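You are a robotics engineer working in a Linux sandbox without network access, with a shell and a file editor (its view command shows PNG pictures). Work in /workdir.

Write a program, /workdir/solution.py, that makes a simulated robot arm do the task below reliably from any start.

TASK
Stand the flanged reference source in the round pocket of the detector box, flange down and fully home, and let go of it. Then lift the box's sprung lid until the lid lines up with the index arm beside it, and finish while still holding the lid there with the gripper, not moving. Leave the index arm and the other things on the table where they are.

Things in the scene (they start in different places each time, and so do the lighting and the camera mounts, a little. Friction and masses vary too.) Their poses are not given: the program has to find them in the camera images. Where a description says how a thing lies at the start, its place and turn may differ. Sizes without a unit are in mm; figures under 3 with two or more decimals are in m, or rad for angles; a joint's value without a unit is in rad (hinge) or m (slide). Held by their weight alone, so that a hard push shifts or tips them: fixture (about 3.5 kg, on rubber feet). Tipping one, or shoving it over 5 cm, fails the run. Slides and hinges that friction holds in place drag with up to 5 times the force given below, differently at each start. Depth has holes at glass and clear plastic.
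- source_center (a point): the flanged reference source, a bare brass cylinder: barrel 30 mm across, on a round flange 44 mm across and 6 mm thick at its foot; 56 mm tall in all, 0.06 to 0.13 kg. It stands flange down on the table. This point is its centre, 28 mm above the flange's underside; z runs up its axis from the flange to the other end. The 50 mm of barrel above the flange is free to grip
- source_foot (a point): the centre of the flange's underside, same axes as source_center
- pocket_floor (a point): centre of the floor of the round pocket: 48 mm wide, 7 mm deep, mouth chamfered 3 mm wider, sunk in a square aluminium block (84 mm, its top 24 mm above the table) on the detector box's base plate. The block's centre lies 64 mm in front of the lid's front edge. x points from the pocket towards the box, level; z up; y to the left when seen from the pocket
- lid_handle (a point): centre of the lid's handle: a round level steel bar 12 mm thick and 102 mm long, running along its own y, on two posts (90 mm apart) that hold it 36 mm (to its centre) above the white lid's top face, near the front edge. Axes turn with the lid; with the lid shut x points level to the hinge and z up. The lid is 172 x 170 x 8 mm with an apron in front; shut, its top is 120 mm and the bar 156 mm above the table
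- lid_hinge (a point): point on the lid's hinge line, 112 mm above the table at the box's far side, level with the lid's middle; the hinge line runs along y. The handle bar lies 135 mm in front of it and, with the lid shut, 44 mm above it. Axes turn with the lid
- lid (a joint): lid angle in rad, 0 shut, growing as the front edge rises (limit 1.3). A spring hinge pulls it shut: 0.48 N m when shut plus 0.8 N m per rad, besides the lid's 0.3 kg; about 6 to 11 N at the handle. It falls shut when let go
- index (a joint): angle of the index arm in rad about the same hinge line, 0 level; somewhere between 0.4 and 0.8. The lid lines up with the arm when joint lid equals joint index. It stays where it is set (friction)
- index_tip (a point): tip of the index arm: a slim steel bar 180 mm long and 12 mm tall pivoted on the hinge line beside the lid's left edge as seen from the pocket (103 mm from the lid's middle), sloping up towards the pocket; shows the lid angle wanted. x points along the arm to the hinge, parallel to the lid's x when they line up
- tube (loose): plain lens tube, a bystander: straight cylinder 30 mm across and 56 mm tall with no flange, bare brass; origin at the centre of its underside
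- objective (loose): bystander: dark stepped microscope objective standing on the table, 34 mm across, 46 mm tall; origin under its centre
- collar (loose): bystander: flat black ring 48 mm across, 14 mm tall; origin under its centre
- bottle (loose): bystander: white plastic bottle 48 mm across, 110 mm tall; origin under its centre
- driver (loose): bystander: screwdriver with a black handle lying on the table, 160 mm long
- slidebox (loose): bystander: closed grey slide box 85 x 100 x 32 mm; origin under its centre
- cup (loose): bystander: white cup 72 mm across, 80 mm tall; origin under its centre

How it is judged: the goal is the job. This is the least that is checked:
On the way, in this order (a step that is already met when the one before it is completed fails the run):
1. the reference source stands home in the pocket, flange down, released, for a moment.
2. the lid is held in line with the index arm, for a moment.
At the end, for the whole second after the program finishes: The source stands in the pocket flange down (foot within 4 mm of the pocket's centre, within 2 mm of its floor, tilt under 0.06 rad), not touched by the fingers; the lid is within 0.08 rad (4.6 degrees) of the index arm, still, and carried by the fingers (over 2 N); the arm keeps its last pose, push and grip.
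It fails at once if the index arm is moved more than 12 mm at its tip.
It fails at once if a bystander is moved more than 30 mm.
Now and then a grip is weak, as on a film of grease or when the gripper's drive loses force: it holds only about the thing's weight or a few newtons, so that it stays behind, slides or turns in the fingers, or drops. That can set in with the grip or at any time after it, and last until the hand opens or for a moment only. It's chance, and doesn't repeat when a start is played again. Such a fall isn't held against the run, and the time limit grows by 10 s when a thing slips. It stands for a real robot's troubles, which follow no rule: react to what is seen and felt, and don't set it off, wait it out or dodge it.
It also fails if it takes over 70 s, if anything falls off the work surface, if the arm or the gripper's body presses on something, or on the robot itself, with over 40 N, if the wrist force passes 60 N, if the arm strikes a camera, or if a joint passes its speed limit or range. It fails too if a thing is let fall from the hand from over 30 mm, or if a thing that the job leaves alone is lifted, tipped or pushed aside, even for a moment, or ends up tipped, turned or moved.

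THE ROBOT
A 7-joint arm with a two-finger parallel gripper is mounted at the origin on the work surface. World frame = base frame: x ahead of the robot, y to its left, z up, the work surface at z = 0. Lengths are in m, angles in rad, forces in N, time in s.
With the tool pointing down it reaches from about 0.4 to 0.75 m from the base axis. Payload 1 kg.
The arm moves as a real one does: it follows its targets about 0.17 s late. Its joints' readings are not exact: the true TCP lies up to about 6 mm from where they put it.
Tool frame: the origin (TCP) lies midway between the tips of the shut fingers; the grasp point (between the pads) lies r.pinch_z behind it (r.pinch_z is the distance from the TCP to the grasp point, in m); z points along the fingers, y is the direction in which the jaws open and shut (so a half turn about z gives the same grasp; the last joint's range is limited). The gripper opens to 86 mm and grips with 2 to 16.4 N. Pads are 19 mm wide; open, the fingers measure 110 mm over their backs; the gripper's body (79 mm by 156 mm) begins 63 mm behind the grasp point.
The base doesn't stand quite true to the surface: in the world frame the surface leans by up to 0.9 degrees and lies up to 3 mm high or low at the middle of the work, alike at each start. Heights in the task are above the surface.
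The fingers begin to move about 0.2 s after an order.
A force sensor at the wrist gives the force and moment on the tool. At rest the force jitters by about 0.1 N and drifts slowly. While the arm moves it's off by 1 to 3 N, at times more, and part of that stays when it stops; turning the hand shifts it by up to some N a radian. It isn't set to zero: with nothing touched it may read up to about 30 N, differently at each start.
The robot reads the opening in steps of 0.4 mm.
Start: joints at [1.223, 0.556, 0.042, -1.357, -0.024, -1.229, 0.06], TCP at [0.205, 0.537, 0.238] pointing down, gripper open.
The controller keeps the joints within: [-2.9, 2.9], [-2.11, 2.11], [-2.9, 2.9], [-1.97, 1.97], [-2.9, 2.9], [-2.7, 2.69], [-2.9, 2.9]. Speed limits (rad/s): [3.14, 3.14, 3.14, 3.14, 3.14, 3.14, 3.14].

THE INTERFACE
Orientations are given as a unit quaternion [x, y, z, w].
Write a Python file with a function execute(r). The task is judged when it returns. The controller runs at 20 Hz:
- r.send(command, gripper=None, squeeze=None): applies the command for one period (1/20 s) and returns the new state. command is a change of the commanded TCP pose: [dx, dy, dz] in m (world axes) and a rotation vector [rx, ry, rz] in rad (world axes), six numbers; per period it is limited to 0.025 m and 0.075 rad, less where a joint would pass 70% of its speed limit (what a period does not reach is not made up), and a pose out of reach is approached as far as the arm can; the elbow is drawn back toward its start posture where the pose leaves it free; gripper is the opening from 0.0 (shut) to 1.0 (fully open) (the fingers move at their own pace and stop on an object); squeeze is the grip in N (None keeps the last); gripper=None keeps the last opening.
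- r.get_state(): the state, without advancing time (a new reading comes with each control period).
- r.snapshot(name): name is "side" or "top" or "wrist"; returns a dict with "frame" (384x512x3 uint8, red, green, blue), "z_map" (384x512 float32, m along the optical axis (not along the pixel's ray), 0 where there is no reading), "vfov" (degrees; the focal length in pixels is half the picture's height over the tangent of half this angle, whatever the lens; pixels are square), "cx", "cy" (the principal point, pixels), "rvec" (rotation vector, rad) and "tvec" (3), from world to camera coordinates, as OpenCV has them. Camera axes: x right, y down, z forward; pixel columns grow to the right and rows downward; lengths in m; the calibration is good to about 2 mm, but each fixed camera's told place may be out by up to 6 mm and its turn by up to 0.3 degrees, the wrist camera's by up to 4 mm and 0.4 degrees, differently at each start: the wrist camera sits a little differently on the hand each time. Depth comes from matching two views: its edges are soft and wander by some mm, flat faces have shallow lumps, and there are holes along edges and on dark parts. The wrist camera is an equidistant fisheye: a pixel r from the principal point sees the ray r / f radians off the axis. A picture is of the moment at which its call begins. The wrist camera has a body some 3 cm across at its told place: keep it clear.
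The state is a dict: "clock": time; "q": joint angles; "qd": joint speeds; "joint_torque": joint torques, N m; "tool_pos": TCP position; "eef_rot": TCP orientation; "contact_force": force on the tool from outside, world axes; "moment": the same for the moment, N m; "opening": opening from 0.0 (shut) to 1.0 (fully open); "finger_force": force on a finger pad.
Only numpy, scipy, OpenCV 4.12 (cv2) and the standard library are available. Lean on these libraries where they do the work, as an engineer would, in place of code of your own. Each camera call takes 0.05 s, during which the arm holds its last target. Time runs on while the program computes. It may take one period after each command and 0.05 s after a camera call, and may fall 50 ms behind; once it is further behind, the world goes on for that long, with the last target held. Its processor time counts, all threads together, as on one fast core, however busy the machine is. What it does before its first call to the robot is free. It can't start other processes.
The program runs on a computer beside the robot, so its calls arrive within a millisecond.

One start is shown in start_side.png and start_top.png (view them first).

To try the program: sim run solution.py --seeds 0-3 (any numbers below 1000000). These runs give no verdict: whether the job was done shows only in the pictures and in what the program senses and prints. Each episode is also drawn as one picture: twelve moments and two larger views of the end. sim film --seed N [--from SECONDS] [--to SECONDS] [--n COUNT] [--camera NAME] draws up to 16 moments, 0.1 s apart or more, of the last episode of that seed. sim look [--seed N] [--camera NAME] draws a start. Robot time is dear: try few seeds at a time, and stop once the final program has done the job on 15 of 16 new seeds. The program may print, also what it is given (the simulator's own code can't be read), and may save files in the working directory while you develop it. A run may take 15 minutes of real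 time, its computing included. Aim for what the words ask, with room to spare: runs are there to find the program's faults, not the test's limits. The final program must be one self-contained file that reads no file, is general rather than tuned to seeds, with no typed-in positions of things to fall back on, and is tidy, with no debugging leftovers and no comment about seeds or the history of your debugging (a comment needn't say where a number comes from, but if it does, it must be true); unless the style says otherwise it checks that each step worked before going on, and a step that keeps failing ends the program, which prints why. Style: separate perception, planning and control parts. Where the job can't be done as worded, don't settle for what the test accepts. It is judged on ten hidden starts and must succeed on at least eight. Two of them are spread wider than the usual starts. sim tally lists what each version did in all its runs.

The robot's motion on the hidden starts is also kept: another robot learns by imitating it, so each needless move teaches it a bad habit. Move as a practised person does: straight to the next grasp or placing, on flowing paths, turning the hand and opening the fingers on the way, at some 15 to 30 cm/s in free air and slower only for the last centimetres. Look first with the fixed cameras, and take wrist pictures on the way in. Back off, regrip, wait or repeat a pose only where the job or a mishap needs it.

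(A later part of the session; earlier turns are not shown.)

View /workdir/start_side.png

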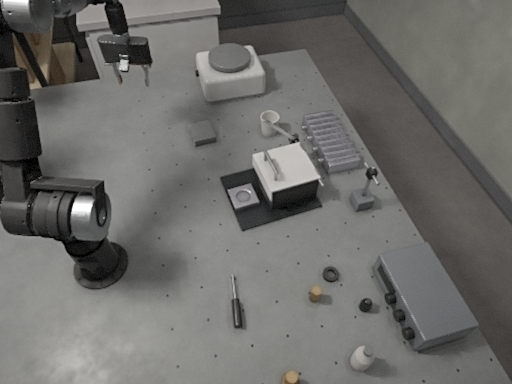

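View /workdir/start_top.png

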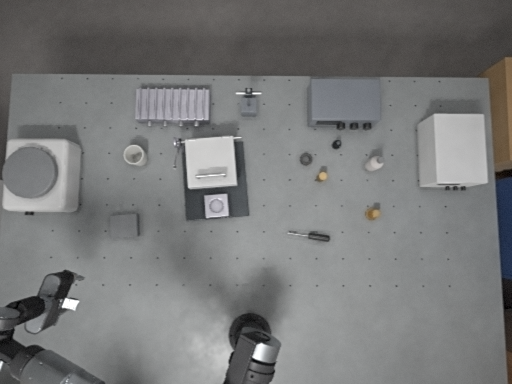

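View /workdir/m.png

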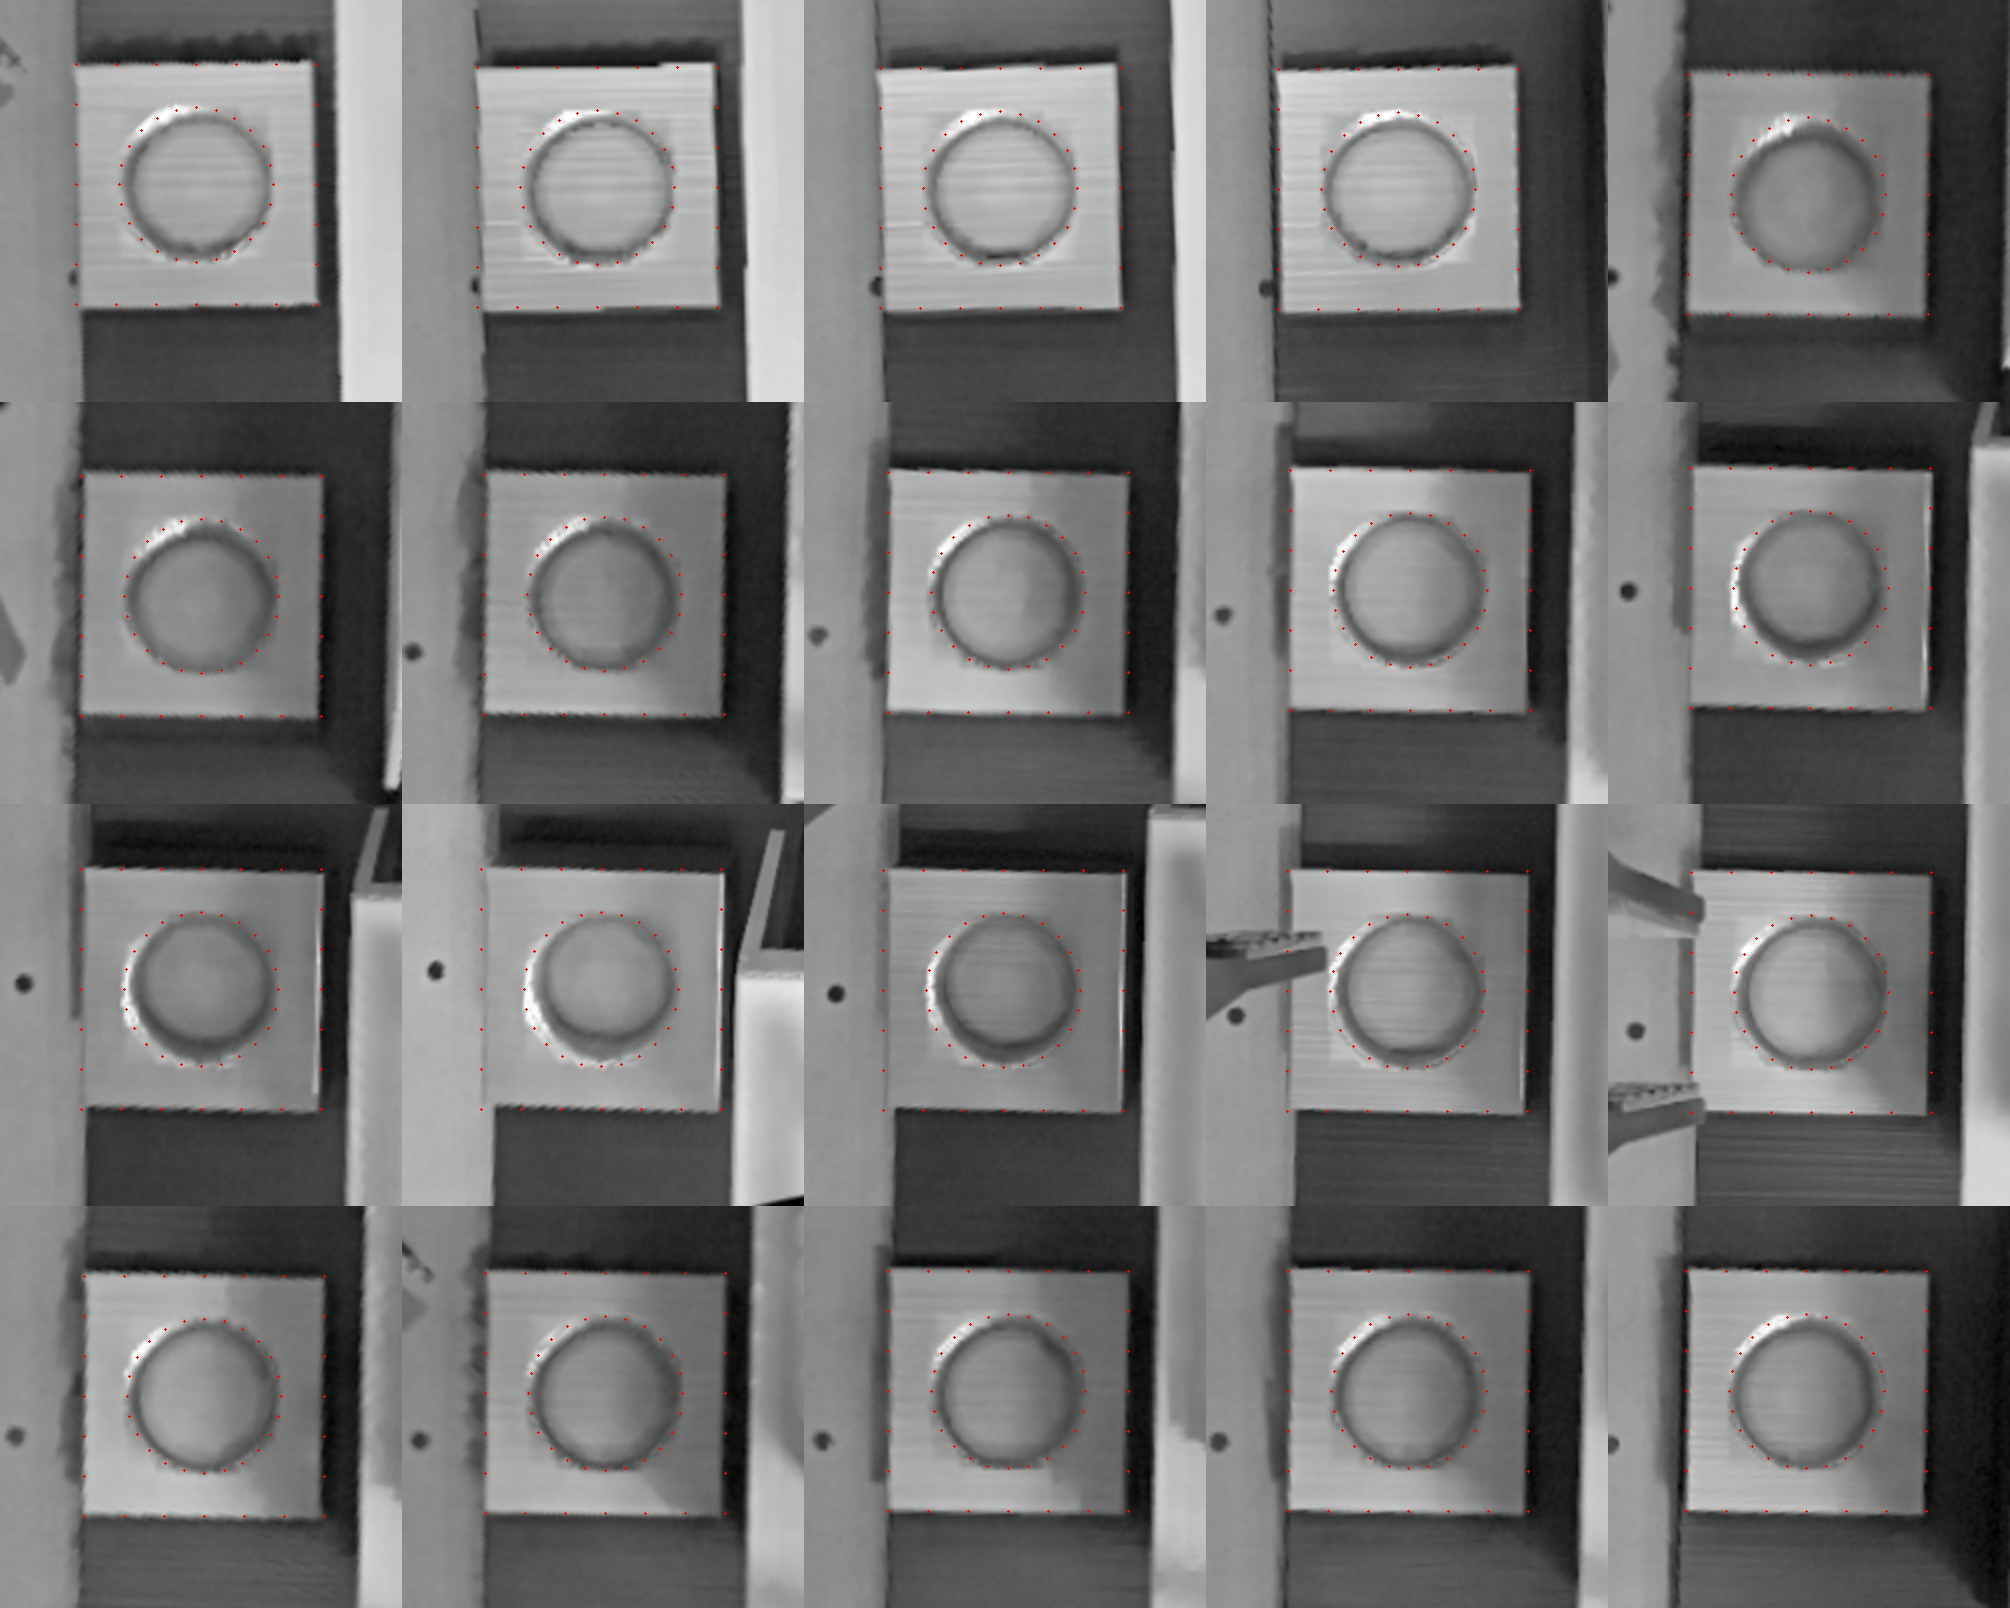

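```bash
cd /workdir/dev; cat > t2.py <<'E'
from t1 import *
import t1
t1.DBG=lambda *a,**k:0
o=[]
for i in (2,3):
    d=pickle.load(open(f's{i}.pkl','rb'));V={n:View(d[n],Lens(d[n],n=='wrist')) for n in('top','side','wrist')}
    box=find_box(V['top'],find_table(V['top']));off=find_camera_offset(V['wrist'],tf(d['state']));e=pickle.load(open(f'e{i}.pkl','rb'))
    W=[View(s,V['wrist'].lens,tf(st).axes@off) for st,s in e['pics']]
    b=measure_pocket(W[2],box);h=measure_handle(W[2],b);h=Frame(h.origin+h.axes[:,1]*h.to_local(b.origin)[1],h.axes)
    for j in (0,1):
        G=np.stack(np.meshgrid(np.arange(-.2,.03,.00025),[.106],np.arange(.14,-.02,-.00025),indexing='ij'),-1)[:,0].transpose(1,0,2)
        im=cv2.remap(W[j].colour,W[j].project(h.to_world(G.reshape(-1,3)+HINGE)).reshape(*G.shape[:2],2),None,2)[...,::-1].copy()
        th={2:.64,3:.44}[i]
        for f in(-.002,.010):
            for r in np.arange(0,.181,.01): cv2.circle(im,(int((.2-r*np.cos(th)+f*np.sin(th))/.00025),int((.14-r*np.sin(th)-f*np.cos(th))/.00025)),2,(0,0,255),-1)
        o.append(im)
    for j in (1,2,11,12,13,14,15):
        h=measure_handle(W[j],b) or h;D,A,F=about_hinge(W[j],h,.093,.113,1e-6);rs=np.arange(.04,.155,.01)
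        t=np.array([np.percentile(A[(abs(D-r)<.005)&(A<.95)],90) if (abs(D-r)<.005).sum()>5 else np.nan for r in rs]);k=t>.4
        print(i,j,np.polyfit(rs[k],(t*rs)[k],1))
    L=e['log'];T=np.round(np.array([l[2]['clock'] for l in L])*20).astype(int);C=np.array([l[0] for l in L]);M=np.array([l[2]['tool_pos'] for l in L])
    full=C[np.searchsorted(T,np.arange(T[-1]+1),'right')-1];k=T>20
    A=np.stack([full[T[k]-n] for n in range(8)],-1);y=M[k]-(M[k]-A[...,3]).mean(0)
    A=A.reshape(-1,8);w=np.linalg.lstsq(A,y.ravel(),rcond=None)[0];print(w,w@np.arange(8),(A@w-y.ravel()).std())
cv2.imwrite('../m.png',np.vstack([np.hstack(o[:2]),np.hstack(o[2:])]))
E
python3 t2.py
```

View /workdir/m.png

```text
2 1 [0.6441 0.0107]
2 2 [ 0.717  -0.0005]
2 11 [0.6968 0.0043]
2 12 [0.6404 0.0101]
2 13 [0.6395 0.0097]
2 14 [0.6342 0.0112]
2 15 [0.64  0.012]
[ 0.0902 -0.0567  0.3038  0.3484  0.1795  0.0427  0.0023  0.0902] 3.1723445284687046 0.0014888383479640408
3 1 [0.4419 0.0097]
3 2 [0.5056 0.0009]
3 11 [0.4859 0.0043]
3 12 [0.4388 0.0094]
3 13 [0.4485 0.0083]
3 14 [0.4463 0.0088]
3 15 [0.4406 0.0106]
[ 0.0591 -0.0235  0.3183  0.3761  0.1788  0.026   0.004   0.0614] 3.040868179524306 0.001241769891119028
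```

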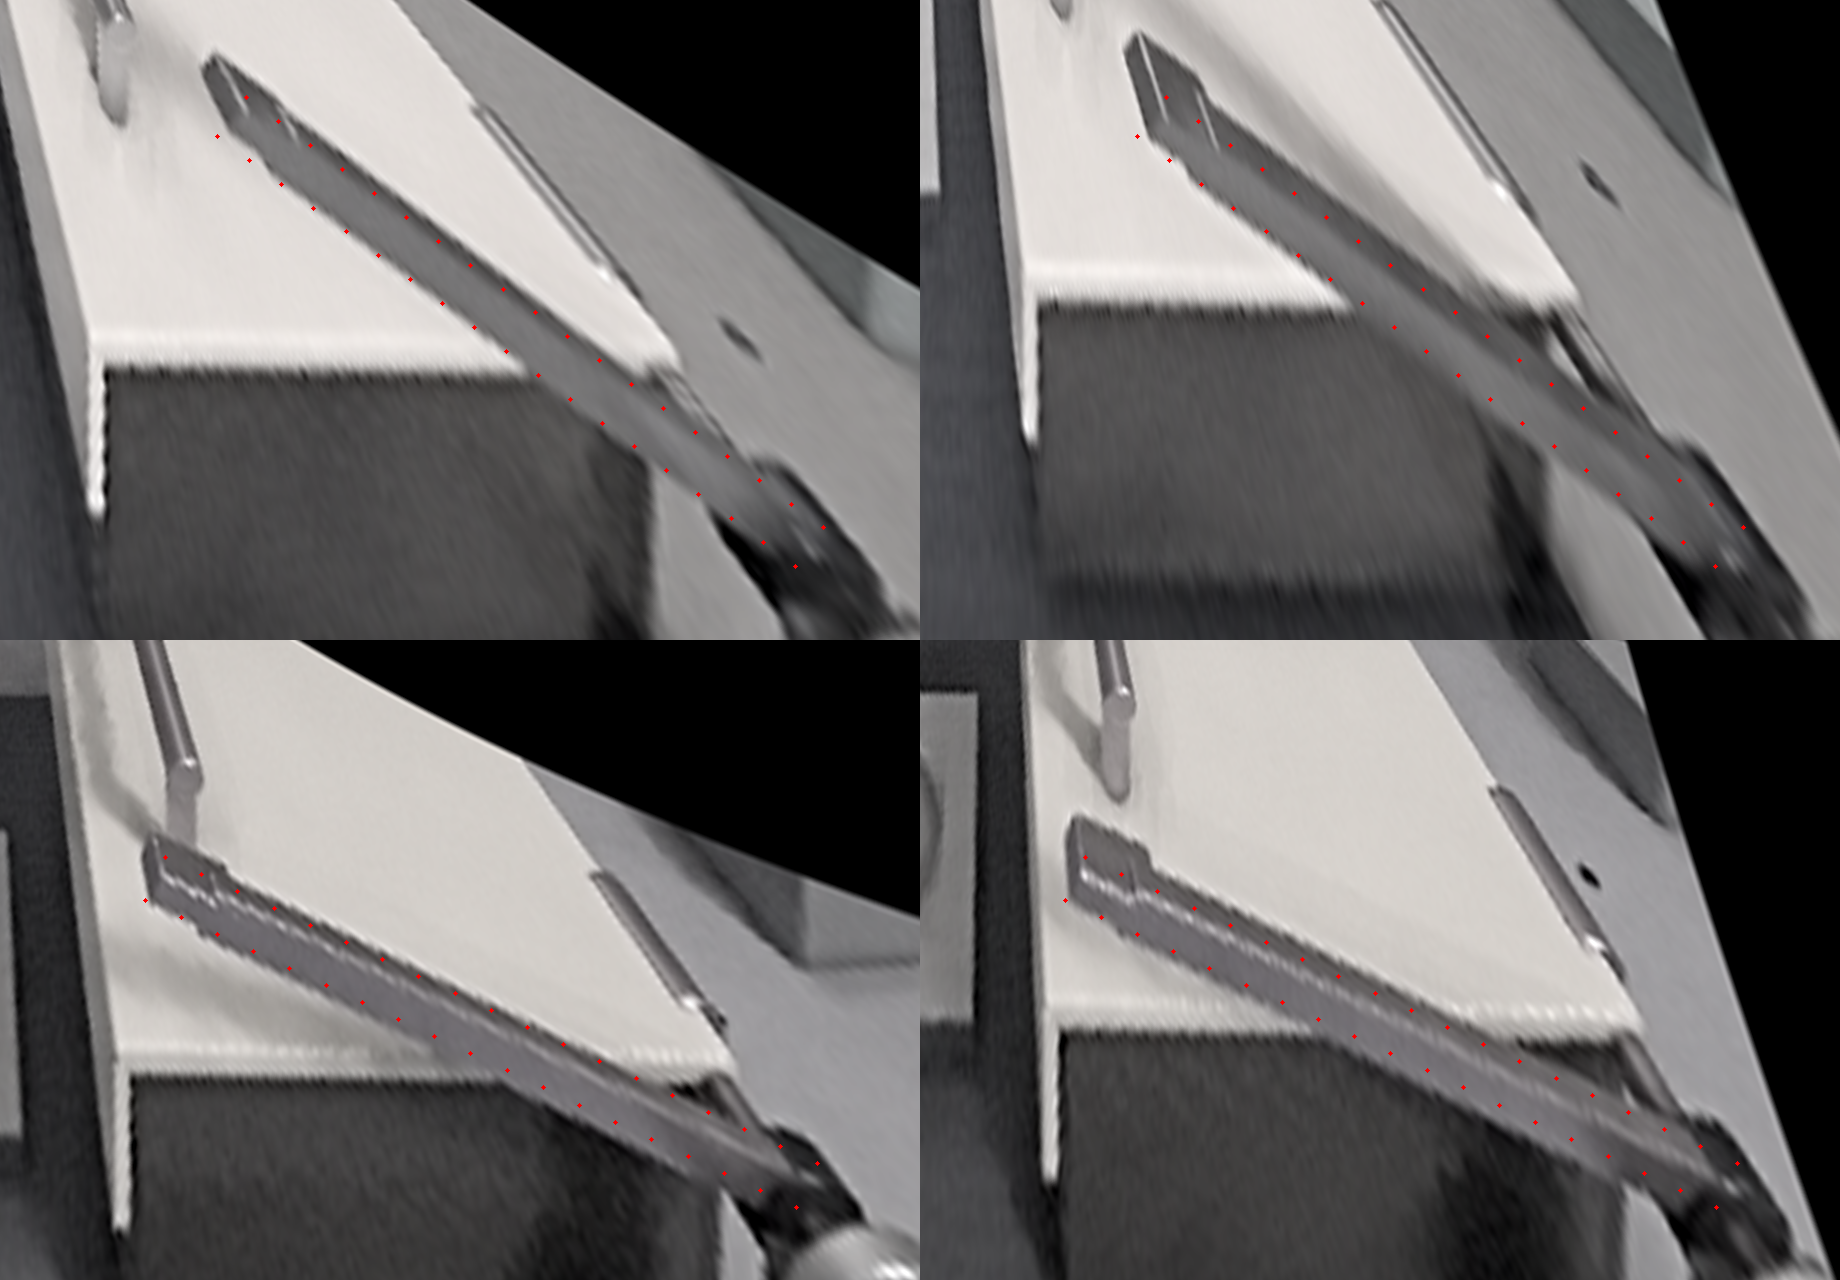

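```bash
cd /workdir/dev; python3 - <<'E'
s=open('p1.py').read()
def rep(a,b):
    global s
    assert a in s,a
    s=s.replace(a,b)
rep("INDEX_HALF_HEIGHT = 0.103, 0.180, 0.006","INDEX_FACE = 0.103, 0.180, 0.010  # its top face, above the hinge line")
rep("INDEX_HALF_HEIGHT","INDEX_FACE")
rep("[0.230, 0.0","[0.229, 0.0")
rep("np.arange(0.1, 0.175, 0.01)","np.arange(0.07, 0.165, 0.01)")
rep("plane.to_world([x, 0, HANDLE","plane.to_world([x, -slope * x, HANDLE")
a=s.index("def measure_source");b=s.index("def measure_pocket")
s=s[:a]+'''def recognise_source(surface):
    """The source's pose, if these brass points have its shape, flange included."""
    foot = np.r_[surface[:, :2].mean(axis=0), np.percentile(surface[:, 2], 95) - SOURCE_HEIGHT]
    best = fit_source(surface, foot, UP, False)
    tilted = fit_source(surface, best[1], UP, True)
    if tilted[0] > 0.0012:
        level = [turn("z", yaw)[:, 0] for yaw in np.arange(6) * np.pi / 3]
        centre = surface.mean(axis=0) - 0.01 * UP
        lying = [fit_source(surface, centre - axis * SOURCE_HEIGHT / 2, axis, True) for axis in level]
        tilted = min([tilted] + lying, key=lambda fit: fit[0])
    if tilted[2][2] < np.cos(0.06) and tilted[0] < 0.8 * best[0]:
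        best = tilted
    misfit, foot, axis = best
    across = np.linalg.norm(np.cross(surface - foot, axis), axis=1)
    on_flange = (across > BARREL_RADIUS + 0.003) & ((surface - foot) @ axis < 2 * FLANGE_HEIGHT)
    DBG('src',len(surface),round(misfit,5),foot,axis,round(tilted[0],5),tilted[2],round(on_flange.mean(),2))
    return Source(foot, axis) if misfit < 0.002 and on_flange.mean() > 0.05 else None


def measure_source(view, tool, gap, near, reach):
    """The source within reach of a point, from a wrist picture; None if unseen."""
    in_tool = np.abs(view.points(tool))
    pads = within(in_tool, (0, gap / 2 - 0.004, 0), (0.014, gap / 2 + 0.02, PAD_LENGTH + 0.012))
    points = view.points()
    brass = view.brass() & view.valid & ~pads
    brass &= within(points, near - [reach, reach, 0.04], near + [reach, reach, 0.1])
    solid = brass & view.solid(0.008)
    for piece in blobs(morph(brass, cv2.MORPH_CLOSE, 7), 150):
        surface = thinned(points[piece & solid], 300)
        source = recognise_source(surface) if len(surface) > 100 else None
        if source:
            return source
    return None


'''+s[b:]
rep('"foot axis flanged"','"foot axis"')
rep('''"""Masks of the connected regions of at least so many pixels."""''','''"""Masks of the connected regions of at least so many pixels, largest first."""''')
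rep('''    count, labels, stats, _ = cv2.connectedComponentsWithStats(mask.astype(np.uint8))
    return [labels == i for i in range(1, count) if stats[i, cv2.CC_STAT_AREA] >= least]''','''    _, labels, stats, _ = cv2.connectedComponentsWithStats(mask.astype(np.uint8))
    areas = stats[:, cv2.CC_STAT_AREA]
    return [labels == i for i in np.argsort(-areas) if i > 0 and areas[i] >= least]''')
s+='''

# ======================================================================================
# Planning
# ======================================================================================
# A pose is (x, y, z, yaw, pitch) of the TCP. With no pitch the tool points down, and yaw
# is the heading of its x axis, the side that carries the camera.

Waypoint = namedtuple("Waypoint", "pose speed")
Part = namedtuple("Part", "back front half_width bottom")  # a block of the upright hand

FAST, NEAR, SLOW, CREEP = 0.24, 0.14, 0.08, 0.03
GRASP_HEIGHT = 0.028   # TCP above the source's foot
SOURCE_GAP, RELEASE_GAP = 0.064, 0.046
HANDLE_BITE = np.array([0.0, -0.006, -0.018])  # TCP from the bar's centre
MARGIN = 0.018
INNER_REACH = 0.45


def make_pose(position, yaw, pitch=0.0):
    return np.r_[position, yaw, pitch]


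def tool_axes(yaw, pitch):
    return Rotation.from_euler("ZYX", [yaw, pitch, np.pi]).as_matrix()


def hand_parts(gap, loaded=False):
    """Fingers, body, camera and, if it is held, the source."""
    parts = [Part(-PAD_HALF_WIDTH, PAD_HALF_WIDTH, gap / 2 + 0.012, 0.0),
             Part(-0.057, 0.024, 0.078, 0.074),
             Part(0.024, 0.095, 0.02, 0.128)]
    if loaded:
        parts.append(Part(-FLANGE_RADIUS, FLANGE_RADIUS, FLANGE_RADIUS, -GRASP_HEIGHT))
    return parts


def side_distances(pose, parts, obstacles):
    """Level distance from each part of the hand (rows) to each obstacle point."""
    dx, dy = (obstacles[:, :2] - pose[:2]).T
    cos, sin = np.cos(pose[3]), np.sin(pose[3])
    x, y = cos * dx + sin * dy, np.abs(cos * dy - sin * dx)
    back, front, half_width, _ = np.array(parts).T[..., None]
    return np.sqrt((x - np.clip(x, back, front)) ** 2 + np.maximum(y - half_width, 0) ** 2)


def map_obstacles(clutter, box, source_foot, other_brass):
    """Top points of all that the hand must clear. Depth blurs thin and shiny things, so
    the box, the index arm (over its whole range) and the tube come from their sizes."""
    across = np.linspace(-1, 1, 13)
    reach = np.linspace(0, INDEX_LENGTH, 13)[:, None]
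    fixture = [grid(BLOCK_HALF * across[::2], BLOCK_HALF * across[::2], BLOCK_TOP),
               grid(LID_FRONT + LID_LENGTH * (across + 1) / 2, LID_HALF_WIDTH * across, LID_TOP),
               grid([HANDLE[0]], 0.051 * across, HANDLE[2] + HANDLE_RADIUS)]
    fixture += [HINGE + [0, INDEX_Y, INDEX_FACE] - reach * turn("y", angle)[:, 0]
                for angle in np.linspace(*INDEX_RANGE, 3)]
    x, y, _ = box.to_local(clutter).T
    on_box = (x > -BLOCK_HALF) & (x < HINGE[0]) & (np.abs(y) < INDEX_Y + 0.02)
    on_source = np.linalg.norm(clutter[:, :2] - source_foot[:2], axis=1) < FLANGE_RADIUS + 0.015
    tubes = [foot + circle(BARREL_RADIUS + 0.005, SOURCE_HEIGHT, 10) for foot in other_brass]
    return np.vstack([clutter[~on_box & ~on_source], box.to_world(np.vstack(fixture))] + tubes)


def plan_grasp_yaw(foot, preferred, obstacles):
    """The yaw nearest the preferred one that leaves room around the hand."""
    parts = hand_parts(SOURCE_GAP)
    tcp = foot + GRASP_HEIGHT * UP
    in_the_way = obstacles[:, 2] > tcp[2] + np.array(parts)[:, 3:] - 0.008

    def cost(yaw):
        room = side_distances(make_pose(tcp, yaw), parts, obstacles)[in_the_way].min(initial=1.0)
        return abs(yaw - preferred) + 150 * max(0.025 - room, 0)

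    return min(preferred + np.radians(np.arange(-100, 101, 10)), key=cost)


def plan_grasp(source, yaw, short_by=0.0):
    """Pose with the fingers along the source's barrel, so far short of the grasp."""
    axis = source.axis @ turn("z", yaw)
    tcp = source.foot + (GRASP_HEIGHT + short_by) * source.axis
    return make_pose(tcp, yaw, np.arctan2(axis[0], axis[2]))


def plan_standing(held, foot, yaw):
    """Pose that stands the held source (given in tool axes) upright with its foot at a point."""
    pitch = -np.arctan2(held.axis[0], -held.axis[2])
    return make_pose(foot - tool_axes(yaw, pitch) @ held.foot, yaw, pitch)


def arch_over(heights):
    """The lowest concave profile that is nowhere below the heights."""
    count = len(heights)
    hull = ConvexHull(np.r_[np.c_[np.arange(count), heights], [[0, -1], [count - 1, -1]]])
    corners = np.sort(hull.vertices[hull.vertices < count])
    return np.interp(np.arange(count), corners, heights[corners])


def plan_transit(start, goal, parts, obstacles, rise=0.0):
    """A short, low arch from start to goal, bowed sideways where that saves climbing."""
    share = np.linspace(0, 1, 25)[:, None]
    line = start + share * (goal - start)
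    chord = goal[:2] - start[:2]
    nearby = np.linalg.norm(obstacles[:, :2] - line[:, :2].mean(axis=0), axis=1)
    obstacles = obstacles[nearby < np.linalg.norm(chord) / 2 + 0.14]
    needed = obstacles[:, 2] + MARGIN - np.array(parts)[:, 3:]
    inner = min(INNER_REACH, np.hypot(*start[:2]), np.hypot(*goal[:2]))

    def bowed(bow):
        path = line.copy()
        path[:, :2] += bow * 4 * share * (1 - share) * [-chord[1], chord[0]]
        path[:, :2] *= np.maximum(inner / np.hypot(path[:, :1], path[:, 1:2]), 1)
        path[0, 2] += rise
        for pose in path:
            pose[2] = needed[side_distances(pose, parts, obstacles) < MARGIN].max(initial=pose[2])
        path[:, 2] = arch_over(path[:, 2])
        return path

    def cost(path):
        legs = np.diff(np.vstack([start, path, goal])[:, :3], axis=0)
        return np.linalg.norm(legs, axis=1).sum() + path[:, 2].max()

    path = min(map(bowed, (0, 0.1, -0.1, 0.2, -0.2, 0.3, -0.3)), key=cost)
    return [Waypoint(path[0], NEAR)] + [Waypoint(pose, FAST) for pose in path[1:]] + [Waypoint(goal, NEAR)]


def split_route(route, last):
    """The route cut in two where it comes within a level distance of its end."""
    left = [np.linalg.norm(point.pose[:2] - route[-1].pose[:2]) for point in route]
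    cut = max(1, int(np.argmax(np.array(left) < last)))
    return route[:cut], route[cut:]


def handle_pose(box, angle=0.0, above=0.0):
    """Pose for holding the handle at a lid angle. The hand stays upright, so the opening
    lid leans more and more on the near pad and the hold needs less and less friction."""
    bar = HINGE + turn("y", angle) @ (HANDLE - HINGE)
    return make_pose(box.to_world(bar + HANDLE_BITE + above * UP), box.yaw + np.pi / 2)


def plan_to_handle(box):
    """Up from over the pocket and across to the handle, turning once clear of the lid."""
    return [Waypoint(make_pose(box.to_world([0.0, 0, 0.105]), box.yaw + 0.15), FAST),
            Waypoint(make_pose(box.to_world([0.03, 0, 0.180]), box.yaw + 1.0), FAST),
            Waypoint(handle_pose(box, above=0.05), FAST)]


def plan_swing(box, start, end, speed):
    angles = np.linspace(start, end, 2 + int(abs(end - start) / 0.04))[1:]
    return [Waypoint(handle_pose(box, angle), speed) for angle in angles]


# ======================================================================================
# Control
# ======================================================================================

class Arm:
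    """Runs a lead pose along waypoints, smooths it, and steers the arm after it."""

    PERIOD, TURN_RATE = 0.05, 1.2
    MAX_SHIFT, MAX_TURN = 0.0249, 0.074
    SMOOTHING = np.hanning(10)[1:-1] / np.hanning(10).sum()
    LAG = np.array([0.04, 0.08, 0.19, 0.35, 0.30, 0.04, 0.0])  # weights of past commands, oldest first

    def __init__(self, robot):
        self.robot = robot
        self.state = robot.get_state()
        self.clock = self.state["clock"]
        self.lead = self.pose
        self.trail = deque([self.lead] * len(self.SMOOTHING), len(self.SMOOTHING))
        self.sent = deque([self.reading] * len(self.LAG), len(self.LAG))
        self.drift = np.zeros(6)   # where the arm ends up, less where it is sent
        self.give = np.zeros(3)    # how far it has yielded to contact
        self.touching = False
        self.opening = None

    @property
    def tool(self):
        return Frame(np.array(self.state["tool_pos"]), Rotation.from_quat(self.state["eef_rot"]).as_matrix())

    @property
    def reading(self):
        """The measured pose, with the roll appended."""
        tool = self.tool
        return np.r_[tool.origin, Rotation.from_matrix(tool.axes * [1, -1, -1]).as_euler("ZYX")]

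    @property
    def pose(self):
        return self.reading[:5]

    @property
    def gap(self):
        return self.state["opening"] * FULL_OPENING

    @property
    def force(self):
        return np.array(self.state["contact_force"])

    def set_gap(self, gap):
        self.opening = gap / FULL_OPENING

    def follow(self, route, until=lambda: False):
        """Lead along a route. Returns with the arm still under way, so that the next route
        flows on from this one; True if it was cut short by until()."""
        route = deque(route)
        while route:
            self._step(route)
            if until():
                return True
        return False

    def wait(self, seconds, until=lambda: False):
        """Keep to the lead pose for at most so long; True if until() came true."""
        for _ in range(round(seconds / self.PERIOD)):
            self._step(deque())
            if until():
                return True
        return False

    def arrived(self, tolerance):
        return np.linalg.norm(self.pose[:3] - self.lead[:3] - self.give) < tolerance

    def halt(self):
        """Stay where the arm is now; for slow moves."""
        self.lead, self.give = self.pose, np.zeros(3)
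        self.trail.extend([self.lead] * len(self.trail))

    def brake(self):
        """Come smoothly to rest from a fast move."""
        self.wait(0.5, until=lambda: self.arrived(0.003))

    def _advance(self, route):
        time_left = self.PERIOD
        while route and time_left > 0:
            offset = route[0].pose - self.lead
            duration = max(np.linalg.norm(offset[:3]) / route[0].speed,
                           np.linalg.norm(offset[3:]) / self.TURN_RATE)
            self.lead = route.popleft().pose if duration <= time_left else self.lead + offset * time_left / duration
            time_left -= duration
        self.trail.append(self.lead)

    def _step(self, route):
        missed = round((self.robot.get_state()["clock"] - self.clock) / self.PERIOD)
        self.sent.extend([self.sent[-1]] * missed)
        for _ in range(1 + min(missed, 1)):
            self._advance(route)
        wanted = np.r_[self.SMOOTHING @ np.array(self.trail), 0] + np.r_[self.give, 0, 0, 0] - self.drift
        last = self.sent[-1]
        change = wanted - last
        change[:3] /= max(1, np.linalg.norm(change[:3]) / self.MAX_SHIFT)
        change[3:] /= max(1, np.linalg.norm(change[3:]) / self.MAX_TURN)
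        self.sent.append(last + change)
        spin = Rotation.from_euler("ZYX", self.sent[-1][3:]) * Rotation.from_euler("ZYX", last[3:]).inv()
        self.state = self.robot.send(np.r_[change[:3], spin.as_rotvec()], gripper=self.opening, squeeze=FULL_GRIP)
        self.clock = self.state["clock"]
        if not self.touching:
            self.drift += 0.25 * (self.reading - self.LAG @ np.array(self.sent) - self.drift)
        DBGSTEP(self)


class Cameras:
    """Takes pictures; the wrist camera's place is corrected by a look at the fingers."""

    def __init__(self, robot):
        self.robot = robot
        self.lenses = {}
        self.wrist_offset = None

    def _shoot(self, name):
        shot = self.robot.snapshot(name)
        if name not in self.lenses:
            self.lenses[name] = Lens(shot, fisheye=name == "wrist")
        return shot, self.lenses[name]

    def fixed(self, name):
        return View(*self._shoot(name))

    def wrist(self):
        """A wrist view, with the tool's frame and the finger gap at that moment."""
        state = self.robot.get_state()
        shot, lens = self._shoot("wrist")
        tool = tool_frame(state)
        if self.wrist_offset is None:
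            self.wrist_offset = find_camera_offset(View(shot, lens), tool)
        return View(shot, lens, tool.axes @ self.wrist_offset), tool, state["opening"] * FULL_OPENING


# ======================================================================================
# The job
# ======================================================================================

class Job:
    ATTEMPTS = 4

    def __init__(self, robot):
        self.arm, self.cameras = Arm(robot), Cameras(robot)
        self.table = self.box = self.clutter = self.obstacles = None
        self.brass = []          # rough feet of the brass things, the source's first
        self.held = None         # the source in tool axes, while it is held
        self.index_readings = []

    def run(self):
        self.survey()
        self.persist("seating the source", self.seat_source)
        self.persist("holding the lid", self.hold_lid)
        print("Done: the source is home and the lid is held in line with the index arm.")

    def persist(self, name, step):
        for attempt in range(1, self.ATTEMPTS + 1):
            try:
                return step()
            except StepFailed as failure:
                print(f"{self.arm.clock:.1f} s, {name}, attempt {attempt}: {failure}")
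        raise JobFailed(f"{name} failed {self.ATTEMPTS} times")

    # ---- looking around ----

    def on_table(self, points):
        """World points from points whose z is a height above the table."""
        normal = self.table.axes[:, 2]
        level = (self.table.origin - points * [1, 1, 0]) @ normal / normal[2]
        return points + np.multiply.outer(level, UP)

    def survey(self):
        for name in ("top", "top", "side"):
            view = self.cameras.fixed(name)
            table = find_table(view)
            box, brass = find_box(view, table), find_brass(view, table)
            if box and brass:
                break
        else:
            raise JobFailed("the fixed cameras do not show both the box and the source")
        self.table = find_table(self.cameras.wrist()[0])
        self.box = Frame(self.on_table(box.origin), self.table.axes @ box.axes)
        self.brass = [self.on_table(foot) for foot in brass]
        self.clutter = self.on_table(find_clutter(view, table))
        DBG('survey',self.box.origin,self.box.yaw,self.brass,self.cameras.wrist_offset)

    def relocate_source(self):
        """Open the hand, lift it clear and find where the source has got to."""
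        arm = self.arm
        arm.set_gap(SOURCE_GAP)
        arm.wait(0.6, until=lambda: arm.gap > RELEASE_GAP)
        arm.touching = False
        below = self.on_table(arm.lead[:3] * [1, 1, 0])
        clear = np.maximum(arm.lead[:3], below + 0.11 * UP)
        arm.follow([Waypoint(make_pose(clear, arm.lead[3]), NEAR)])
        arm.brake()
        source = measure_source(*self.cameras.wrist(), below, 0.2)
        if source:
            self.brass[0] = source.foot
            return source
        for name in ("side", "top"):
            view = self.cameras.fixed(name)
            for foot in map(self.on_table, find_brass(view, find_table(view))):
                if all(np.linalg.norm(foot - other) > 0.035 for other in self.brass[1:]):
                    self.brass[0] = foot
                    return None
        raise JobFailed("no camera shows the source any more")

    def is_home(self, source):
        x, y, z = self.box.to_local(source.foot)
        DBG('home?',np.array([x,y,z]))
        return np.hypot(x, y) < 0.006 and abs(z - BLOCK_TOP + POCKET_DEPTH) < 0.002 and source.axis[2] > np.cos(0.06)

    # ---- the source ----

    def seat_source(self):
        source, yaw = self.reach_source()
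        try:
            self.grip_source(source)
            self.carry_source()
            self.lower_source()
            self.release_source()
        except StepFailed:
            source = self.relocate_source()
            if not (source and self.is_home(source)):
                raise
        self.arm.set_gap(RELEASE_GAP)
        self.arm.follow(plan_to_handle(self.box))

    def reach_source(self):
        """Bring the open fingers round the barrel, looking twice on the way in."""
        arm, rough = self.arm, Source(self.brass[0], UP)
        self.obstacles = map_obstacles(self.clutter, self.box, rough.foot, self.brass[1:])
        yaw = plan_grasp_yaw(rough.foot, self.box.yaw, self.obstacles)
        arm.set_gap(SOURCE_GAP)
        arm.follow(plan_transit(arm.lead, plan_grasp(rough, yaw, 0.075), hand_parts(SOURCE_GAP), self.obstacles))
        source = measure_source(*self.cameras.wrist(), rough.foot, 0.055)
        if not source:
            arm.brake()
            source = measure_source(*self.cameras.wrist(), rough.foot, 0.055)
        if not source:
            self.brass.append(self.brass.pop(0))
            raise StepFailed("no flanged cylinder stands where it was expected")
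        if source.axis[2] < np.cos(0.6):
            raise JobFailed("the source has fallen on its side")
        arm.follow([Waypoint(plan_grasp(source, yaw, 0.038), NEAR), Waypoint(plan_grasp(source, yaw, 0.02), NEAR)])
        source = measure_source(*self.cameras.wrist(), source.foot, 0.04) or source
        arm.follow([Waypoint(plan_grasp(source, yaw), SLOW)])
        arm.wait(0.8, until=lambda: arm.arrived(0.007))
        return source, yaw

    def source_gone(self):
        return self.arm.gap < 2 * BARREL_RADIUS - 0.006

    def close_on(self, width, name):
        """Shut the fingers and check that they stop on a thing of this width."""
        arm = self.arm
        arm.set_gap(0)
        arm.wait(0.8, until=lambda: arm.gap < width + 0.008)
        arm.touching = True
        gaps = deque(maxlen=3)
        arm.wait(0.6, until=lambda: gaps.append(arm.gap) or len(gaps) == 3 and np.ptp(gaps) < 0.0005)
        DBG('closed',arm.gap,arm.state['finger_force'],arm.pose-arm.lead)
        if abs(arm.gap - width) > 0.004:
            raise StepFailed(f"the fingers did not close on {name}")

    def grip_source(self, source):
        self.close_on(2 * BARREL_RADIUS, "the barrel")
        self.note_held(source, self.arm.tool)
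        self.arm.touching = False

    def note_held(self, source, tool):
        """Keep the source's pose in tool axes; the jaws centre it across their gap."""
        DBG('held',tool.to_local(source.foot),source.axis @ tool.axes)
        self.held = Source(tool.to_local(source.foot), source.axis @ tool.axes)

    def look_at_pocket(self):
        """Update the pocket and the held source from one picture; True if the pocket shows."""
        view, tool, gap = self.cameras.wrist()
        box = measure_pocket(view, self.box)
        self.box = box or self.box
        source = measure_source(view, tool, gap, tool.to_world(self.held.foot), 0.045)
        if source:
            self.note_held(source, tool)
        return box is not None

    def over_pocket(self, height):
        """Pose that has the held source's foot so far above the pocket's mouth."""
        return plan_standing(self.held, self.box.to_world((BLOCK_TOP + height) * UP), self.box.yaw)

    def carry(self, route):
        if self.arm.follow(route, until=self.source_gone):
            raise StepFailed("the source slipped out of the fingers")

    def carry_source(self):
        """Carry the source to just above the pocket's mouth, aiming by wrist pictures."""
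        arm, goal = self.arm, self.over_pocket(MARGIN)
        parts = hand_parts(2 * BARREL_RADIUS, loaded=True)
        far, near = split_route(plan_transit(arm.lead, goal, parts, self.obstacles, rise=0.04), 0.05)
        DBG('carry',far[0].pose,far[len(far)//2].pose,far[-1].pose)
        self.carry(far)
        seen = self.look_at_pocket()
        shift = self.over_pocket(MARGIN) - goal
        self.carry([Waypoint(point.pose + shift * (i + 1) / len(near), NEAR) for i, point in enumerate(near)])
        seen |= self.look_at_pocket()
        self.carry([Waypoint(self.over_pocket(0.005), 2 * CREEP)])
        seen |= self.look_at_pocket()
        if not seen:
            raise JobFailed("the wrist camera does not show the pocket where it was expected")
        self.carry([Waypoint(self.over_pocket(0.002), CREEP)])

        def lined_up():
            return np.linalg.norm(arm.pose[:2] - arm.lead[:2]) < 0.0015

        if not lined_up():
            arm.wait(1.0, until=lined_up)

    def lower_source(self):
        """Lower the source until it is felt to land, and see that it is on the floor."""
        arm = self.arm
        for _ in range(3):
            free = arm.force[2]

            def landed():
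                return arm.force[2] - free > 4 or self.source_gone()

            arm.touching = True
            if not arm.follow([Waypoint(self.over_pocket(-POCKET_DEPTH - 0.003), CREEP)], landed):
                arm.wait(0.7, landed)
            DBG('landed',arm.force[2]-free,arm.pose-self.over_pocket(-POCKET_DEPTH))
            arm.halt()
            arm.wait(arm.PERIOD)
            if self.source_gone():
                raise StepFailed("the source slipped out of the fingers")
            self.look_at_pocket()
            if self.is_home(Source(arm.tool.to_world(self.held.foot), arm.tool.axes @ self.held.axis)):
                return
            self.carry([Waypoint(self.over_pocket(0.003), CREEP)])
            arm.touching = False
            arm.wait(1.0, until=lambda: arm.arrived(0.001))
        raise StepFailed("the flange does not go down into the pocket")

    def release_source(self):
        """Let go, rise clear of the barrel, and see that the source has stayed home."""
        arm = self.arm
        arm.set_gap(RELEASE_GAP)
        if not arm.wait(1.5, until=lambda: arm.gap > 2 * BARREL_RADIUS + 0.003):
            raise JobFailed("the fingers do not open")
        arm.touching = False
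        arm.follow([Waypoint(make_pose(self.box.to_world(0.085 * UP), self.box.yaw), NEAR)])
        source = measure_source(*self.cameras.wrist(), self.box.to_world(BLOCK_TOP * UP), 0.045)
        if source and not self.is_home(source):
            raise StepFailed("the source did not stay home when it was let go")

    # ---- the lid ----

    def hold_lid(self):
        try:
            self.reach_handle()
            free = self.arm.force
            self.close_on(2 * HANDLE_RADIUS, "the handle")
            self.swing_lid(free)
        except StepFailed:
            self.let_lid_down()
            raise

    def note_index(self, view):
        angle = measure_index(view, self.box)
        if angle is not None:
            self.index_readings.append(angle)

    def index_angle(self):
        if not self.index_readings:
            raise StepFailed("the index arm was not seen")
        return np.median(self.index_readings)

    def reach_handle(self):
        """Come down astride the handle, looking twice on the way."""
        seen = False
        for above, speed in ((0.022, SLOW), (0.0, SLOW)):
            view = self.cameras.wrist()[0]
            box = measure_handle(view, self.box)
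            if box:
                self.box, seen = box, True
                DBG('handle',box.to_world(HANDLE),box.yaw)
                self.note_index(view)
            if not (seen or above):
                raise StepFailed("the handle was not seen")
            self.arm.follow([Waypoint(handle_pose(self.box, above=above), speed)])
        self.arm.wait(0.8, until=lambda: self.arm.arrived(0.005))

    def hand_angle(self, tcp):
        """The lid angle for which the hand's place is meant."""
        x, _, z = self.box.to_local(tcp) - HANDLE_BITE - HINGE
        return np.arctan2(z, -x) - np.arctan2(HANDLE[2] - HINGE[2], HINGE[0] - HANDLE[0])

    def handle_gone(self):
        return self.arm.gap < HANDLE_RADIUS

    def look_at_lid(self):
        """The lid's angle, and how far the hand is ahead of it."""
        view, tool, _ = self.cameras.wrist()
        self.note_index(view)
        angle = measure_lid(view, self.box)
        if angle is None:
            raise StepFailed("the lid was not seen")
        ahead = self.hand_angle(tool.origin) - angle
        bar = self.box.to_world(HINGE + turn("y", angle) @ (HANDLE - HINGE))
        DBG('lid',round(angle,3),'ahead',round(ahead,3),'bar',tool.to_local(bar),'idx',np.array(self.index_readings),self.arm.give)
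        if tool.to_local(bar)[2] > -0.003:
            raise StepFailed("the handle has slid to the fingertips")
        return angle, ahead

    def swing_lid(self, free):
        """Swing the lid up to the index arm, yielding to any push along the hinge's radius."""
        arm, box = self.arm, self.box

        def tend():
            if self.handle_gone():
                raise StepFailed("the handle slipped out of the fingers")
            radial = box.axes @ turn("y", self.hand_angle(arm.pose[:3])) @ unit(HANDLE - HINGE)
            push = (arm.force - free) @ radial
            arm.give = np.clip(arm.give + 4e-5 * (push - np.clip(push, -6, 6)) * radial, -0.006, 0.006)
            return False

        def swing(end, speed):
            arm.follow(plan_swing(box, self.hand_angle(arm.lead[:3]), end, speed), tend)

        swing((self.index_angle() if self.index_readings else INDEX_RANGE[0]) - 0.04, 0.11)
        _, ahead = self.look_at_lid()
        end = self.index_angle() + ahead
        for _ in range(4):
            swing(end, SLOW)
            arm.wait(0.7, tend)
            angle, _ = self.look_at_lid()
            short = self.index_angle() - angle
            if abs(short) < 0.03:
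                break
            end += short
        else:
            raise StepFailed("the lid does not settle in line with the index arm")
        arm.wait(arm.PERIOD, tend)
        DBG('final',short,box.axes.T@(arm.force-free),arm.gap)
        if np.linalg.norm(arm.force - free) < 2:
            raise StepFailed("the lid's pull is not felt")

    def let_lid_down(self):
        """Shut the lid if it is still held, let go, and return to above the handle."""
        arm = self.arm
        angle = self.hand_angle(arm.lead[:3])
        if arm.touching and not self.handle_gone():
            arm.follow(plan_swing(self.box, angle, 0.03, SLOW), self.handle_gone)
            arm.wait(0.3)
        arm.set_gap(RELEASE_GAP)
        arm.wait(0.6, until=lambda: arm.gap > 3 * HANDLE_RADIUS)
        arm.touching, arm.give = False, np.zeros(3)
        arm.follow([Waypoint(handle_pose(self.box, above=0.05), NEAR)])


def execute(r):
    try:
        Job(r).run()
    except JobFailed as failure:
        print(f"Stopped: {failure}.")
'''
rep('''class StepFailed(Exception):
    """A step of the job could not be done."""
''','''class StepFailed(Exception):
    """A step went wrong in a way that another attempt may put right."""


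class JobFailed(Exception):
    """The job cannot go on."""
''')
rep('''def turn(axis''','''def tool_frame(state):
    return Frame(np.array(state["tool_pos"]), Rotation.from_quat(state["eef_rot"]).as_matrix())


def turn(axis''')
rep('''return Frame(np.array(self.state["tool_pos"]), Rotation.from_quat(self.state["eef_rot"]).as_matrix())''','return tool_frame(self.state)')
open('src.py','w').write(s)
E
cat > tail.py <<'E'

import pickle
np.set_printoptions(precision=4,suppress=True,linewidth=200,legacy='1.25')
_L=dict(log=[],pics=[]);_R=[None]
def DBG(*a,img=None): print(_R[0] and round(_R[0].get_state()['clock'],2),*a)
def DBGSTEP(a): _L['log'].append((a.state,a.lead,a.sent[-1],a.drift.copy(),a.reading,a.touching))
_ex=execute
class _P:
    def __init__(s,r): s.r=r;s.get_state=r.get_state;s.send=r.send
    def snapshot(s,n):
        st=s.r.get_state();x=s.r.snapshot(n);_L['pics'].append((n,st,x));return x
def execute(r):
    _R[0]=r
    try: _ex(_P(r))
    finally:
        _P(r).snapshot('side')
        f=f'/workdir/dev/r_{int(_L["pics"][0][2]["frame"].sum())}.pkl';pickle.dump(_L,open(f,'wb'));print('LOG',f)
E
cat > mk.sh <<'E'
cd /workdir/dev; cat src.py tail.py > dbg.py; grep -v '^ *DBG' src.py > ../solution.py
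E
cat > run.sh <<'E'
cd /workdir; sh dev/mk.sh; sim run dev/${2:-dbg.py} --seeds $1 > dev/out.txt
awk '/^seed [0-9]+:/{s=$2+0} /LOG/{system("mv "$2" /workdir/dev/r"s".pkl")}' dev/out.txt
E
sh run.sh 2-3; cat out.txt
```

```text
seed 2: ran (16.55 s)
  peaks (forces smoothed over 0.04 s; joint_speed as a share of its limit): {'wrist_N': 13.28, 'joint_speed': 0.39}
  printed:
    0.1 survey [0.4297 0.1102 0.0008] -0.2376533422438615 [array([ 0.5651, -0.393 ,  0.0057]), array([ 0.5004, -0.2635,  0.004 ])] [ 0.0034 -0.0014  0.    ]
    4.4 src 301 0.00065 [ 0.5608 -0.4072  0.0088] [0. 0. 1.] 0.00062 [-0.0196  0.0146  0.9997] 0.31
    4.8 src 313 0.00054 [ 0.5599 -0.4061  0.0085] [0. 0. 1.] 0.00048 [-0.0118  0.0246  0.9996] 0.34
    5.85 closed 0.029957236380640635 16.351052820682526 [-0.0013  0.0005 -0.0036 -0.0005  0.0041]
    5.85 held [0.0014 0.0002 0.0244] [-0.0041 -0.0017 -1.    ]
    5.85 carry [ 0.5599 -0.4061  0.0765 -0.2377  0.    ] [ 0.4994 -0.1691  0.1348 -0.2377  0.0019] [ 0.4444  0.0463  0.168  -0.2377  0.0036]
    8.2 pocket 0.4593377709388733 [-0.0004  0.0017] [0.4269 0.1061 0.0007]
    8.2 src 312 0.00043 [ 0.4638 -0.0237  0.1415] [0. 0. 1.] 0.0004 [-0.0087  0.0197  0.9998] 0.12
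    8.2 held [0.0007 0.0001 0.0242] [-0.0001 -0.003  -1.    ]
    9.1 pocket 0.4513031244277954 [0.0031 0.0006] [0.4249 0.1057 0.0016]
    9.1 src 317 0.00038 [0.4324 0.0894 0.0759] [0. 0. 1.] 0.00037 [-0.0043  0.0124  0.9999] 0.12
    9.1 held [ 0.0011 -0.      0.0244] [-0.0049  0.001  -1.    ]
    9.35 pocket 0.5144774913787842 [ 0.0031 -0.0001] [0.4251 0.1055 0.0019]
    9.35 src 315 0.00041 [0.4269 0.1031 0.0489] [0. 0. 1.] 0.0004 [-0.0028  0.0203  0.9998] 0.13
    9.35 held [0.001  0.     0.0242] [-0.0054  0.0012 -1.    ]
    9.95 landed 5.562571951953437 [-0.0013 -0.0004  0.0004 -0.0028  0.0025]
    10.05 pocket 0.4405288100242615 [0.0024 0.    ] [0.4281 0.1048 0.002 ]
    10.05 src 322 0.0006 [0.4247 0.1053 0.0191] [0. 0. 1.] 0.00056 [-0.0204  0.0101  0.9997] 0.22
    10.05 held [ 0.0012 -0.0002  0.0242] [-0.0063  0.0017 -1.    ]
    10.05 home? [-0.0033 -0.0004  0.0172]
    10.7 src 320 0.00062 [0.4246 0.1049 0.0192] [0. 0. 1.] 0.00056 [-0.0216  0.0189  0.9996] 0.26
    10.7 home? [-0.0032 -0.0008  0.0173]
    12.05 handle [0.516  0.0848 0.1588] -0.2311812012336874
    12.05 index [0.6666 0.664  0.6589 0.6549 0.6572 0.6557 0.6544 0.6539 0.6539 0.6525]
    12.45 handle [0.5155 0.0831 0.1586] -0.24970895841467206
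    12.45 index [0.6495 0.6503 0.6494 0.6468 0.6442 0.6442 0.6482 0.6459 0.6469 0.6443]
    13.5 closed 0.011549777881692773 16.400682628154755 [-0.0011  0.0001 -0.0013 -0.0014  0.0002]
    14.35 index [0.6527 0.6451 0.6445 0.646  0.6472 0.6456 0.647  0.6468 0.645  0.6443]
    14.35 lid 0.333 ahead -0.002 bar [ 0.0063  0.0004 -0.0177] idx [0.6553 0.6468 0.6458] [0. 0. 0.]
    15.15 index [0.6453 0.6481 0.6528 0.6462 0.6457 0.6444 0.6447 0.6439 0.6459 0.6436]
    15.15 lid 0.622 ahead 0.004 bar [ 0.0063  0.0002 -0.0161] idx [0.6553 0.6468 0.6458 0.6455] [ 0.0001 -0.     -0.0002]
    15.2 final 0.024781987299458352 [-7.854  -0.569  -6.0591] 0.011549777881692773
    Done: the source is home and the lid is held in line with the index arm.
    LOG /workdir/dev/r_65400949.pkl
seed 3: ran (19.05 s)
  peaks (forces smoothed over 0.04 s; joint_speed as a share of its limit): {'wrist_N': 15.46, 'joint_speed': 0.35}
  printed:
    0.1 survey [0.4572 0.0411 0.0034] 0.01511475430544775 [array([ 0.475 , -0.1639,  0.0047]), array([ 0.4812, -0.3683,  0.006 ])] [-0.0002 -0.0013  0.    ]
    3.35 src 371 0.00053 [ 0.4757 -0.1675  0.0078] [0. 0. 1.] 0.00047 [-0.0277  0.0118  0.9995] 0.27
    3.75 src 347 0.0005 [ 0.4761 -0.1682  0.0079] [0. 0. 1.] 0.00049 [-0.0075  0.0127  0.9999] 0.3
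    4.75 closed 0.029957236380640635 16.358360052108765 [-0.0005 -0.0001 -0.0013  0.0004  0.0023]
    4.75 held [ 0.0006 -0.0001  0.0267] [-0.0023  0.     -1.    ]
    4.75 carry [ 0.4761 -0.1682  0.0759  0.0151  0.    ] [ 0.4687 -0.0897  0.0751  0.0151  0.0009] [ 0.4614 -0.0111  0.0743  0.0151  0.0017]
    5.75 pocket 0.5340847373008728 [-0.002   0.0015] [0.4568 0.0349 0.0057]
    5.75 src 325 0.0005 [ 0.4713 -0.0891  0.0506] [0. 0. 1.] 0.00048 [-0.0131  0.0166  0.9998] 0.13
    5.75 held [ 0.     -0.      0.0269] [ 0.001   0.0018 -1.    ]
    6.1 pocket 0.4627237021923065 [-0.0008  0.0011] [0.4566 0.0353 0.0057]
    6.1 src 324 0.00047 [ 0.462  -0.0104  0.0484] [0. 0. 1.] 0.00046 [-0.0091  0.0172  0.9998] 0.12
    6.1 held [ 0.0001 -0.0001  0.0269] [-0.0013 -0.0013 -1.    ]
    6.35 pocket 0.5130108594894409 [0.0004 0.0011] [0.457  0.0357 0.0059]
    6.35 src 318 0.00043 [0.4579 0.0235 0.0479] [0. 0. 1.] 0.00042 [-0.0112  0.0129  0.9999] 0.12
    6.35 held [ 0.0002 -0.0001  0.0267] [ 0.0013 -0.0007 -1.    ]
    8.05 landed 12.013466775372915 [ 0.0047  0.      0.0064  0.0033 -0.0108]
    8.15 pocket 0.44347578287124634 [ 0.0031 -0.0001] [0.458  0.0356 0.0059]
    8.15 src 319 0.00058 [0.4622 0.0354 0.0295] [0. 0. 1.] 0.00039 [-0.0401  0.0107  0.9991] 0.21
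    8.15 held [-0.0001  0.0002  0.0265] [ 0.0138 -0.0005 -0.9999]
    8.15 home? [ 0.0043 -0.0004  0.0237]
    9.8 landed 9.54523710867131 [ 0.0007 -0.001   0.0064 -0.0024 -0.0017]
    9.9 pocket 0.4954618215560913 [-0.0004  0.0008] [0.4569 0.0357 0.0059]
    9.9 src 329 0.00069 [0.4593 0.0345 0.0292] [0. 0. 1.] 0.00039 [-0.0503  0.0199  0.9985] 0.21
    9.9 held [-0.0001  0.0003  0.0264] [ 0.0169  0.0017 -0.9999]
    9.9 home? [ 0.0025 -0.0014  0.0234]
    11.55 landed 10.07703050684453 [ 0.002  -0.0011  0.0063  0.0036 -0.0043]
    11.65 pocket 0.4948417544364929 [-0.0006  0.0006] [0.457  0.0356 0.0059]
    11.65 src 304 0.00042 [0.4613 0.0339 0.0288] [-0.0586  0.017   0.9981] 0.00042 [-0.0586  0.017   0.9981] 0.19
    11.65 held [0.0015 0.0006 0.0267] [-0.0352 -0.0133 -0.9993]
    11.65 home? [ 0.0044 -0.0019  0.0229]
    13.45 src 303 0.00091 [0.4568 0.0352 0.0228] [0. 0. 1.] 0.00085 [-0.0336  0.005   0.9994] 0.46
    13.45 home? [-0.0001 -0.0005  0.0169]
    14.8 handle [0.5508 0.0414 0.1624] 0.04846054603290916
    14.8 index [0.4417 0.4418 0.4421 0.4417 0.4435 0.4423 0.4439 0.4418 0.4422 0.441 ]
    15.2 handle [0.551  0.0403 0.1622] 0.036399788082869165
    15.2 index [0.4376 0.4366 0.438  0.436  0.4373 0.4377 0.4388 0.4398 0.4381 0.4376]
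    16.25 closed 0.011549777881692773 16.397399604320526 [-0.0002  0.0004 -0.0012 -0.0015 -0.0003]
    16.85 index [0.4418 0.4376 0.4387 0.4393 0.4398 0.4382 0.4389 0.4394 0.4395 0.4393]
    16.85 lid 0.123 ahead -0.004 bar [ 0.0059 -0.0001 -0.0184] idx [0.442  0.4377 0.4393] [0. 0. 0.]
    17.65 index [0.4388 0.4382 0.4376 0.442  0.439  0.442  0.439  0.4403 0.4408 0.4383]
    17.65 lid 0.434 ahead 0.004 bar [ 0.0058  0.0001 -0.0168] idx [0.442  0.4377 0.4393 0.439 ] [ 0.0002  0.     -0.0002]
    17.7 final 0.005098804265590617 [-3.1344  1.0957 -8.3049] 0.011549777881692773
    Done: the source is home and the lid is held in line with the index arm.
    LOG /workdir/dev/r_72254494.pkl
seed 2 drawn, picture: /workdir/pics/film_12_2.png
seed 3 drawn, picture: /workdir/pics/film_12_3.png
2 run
```

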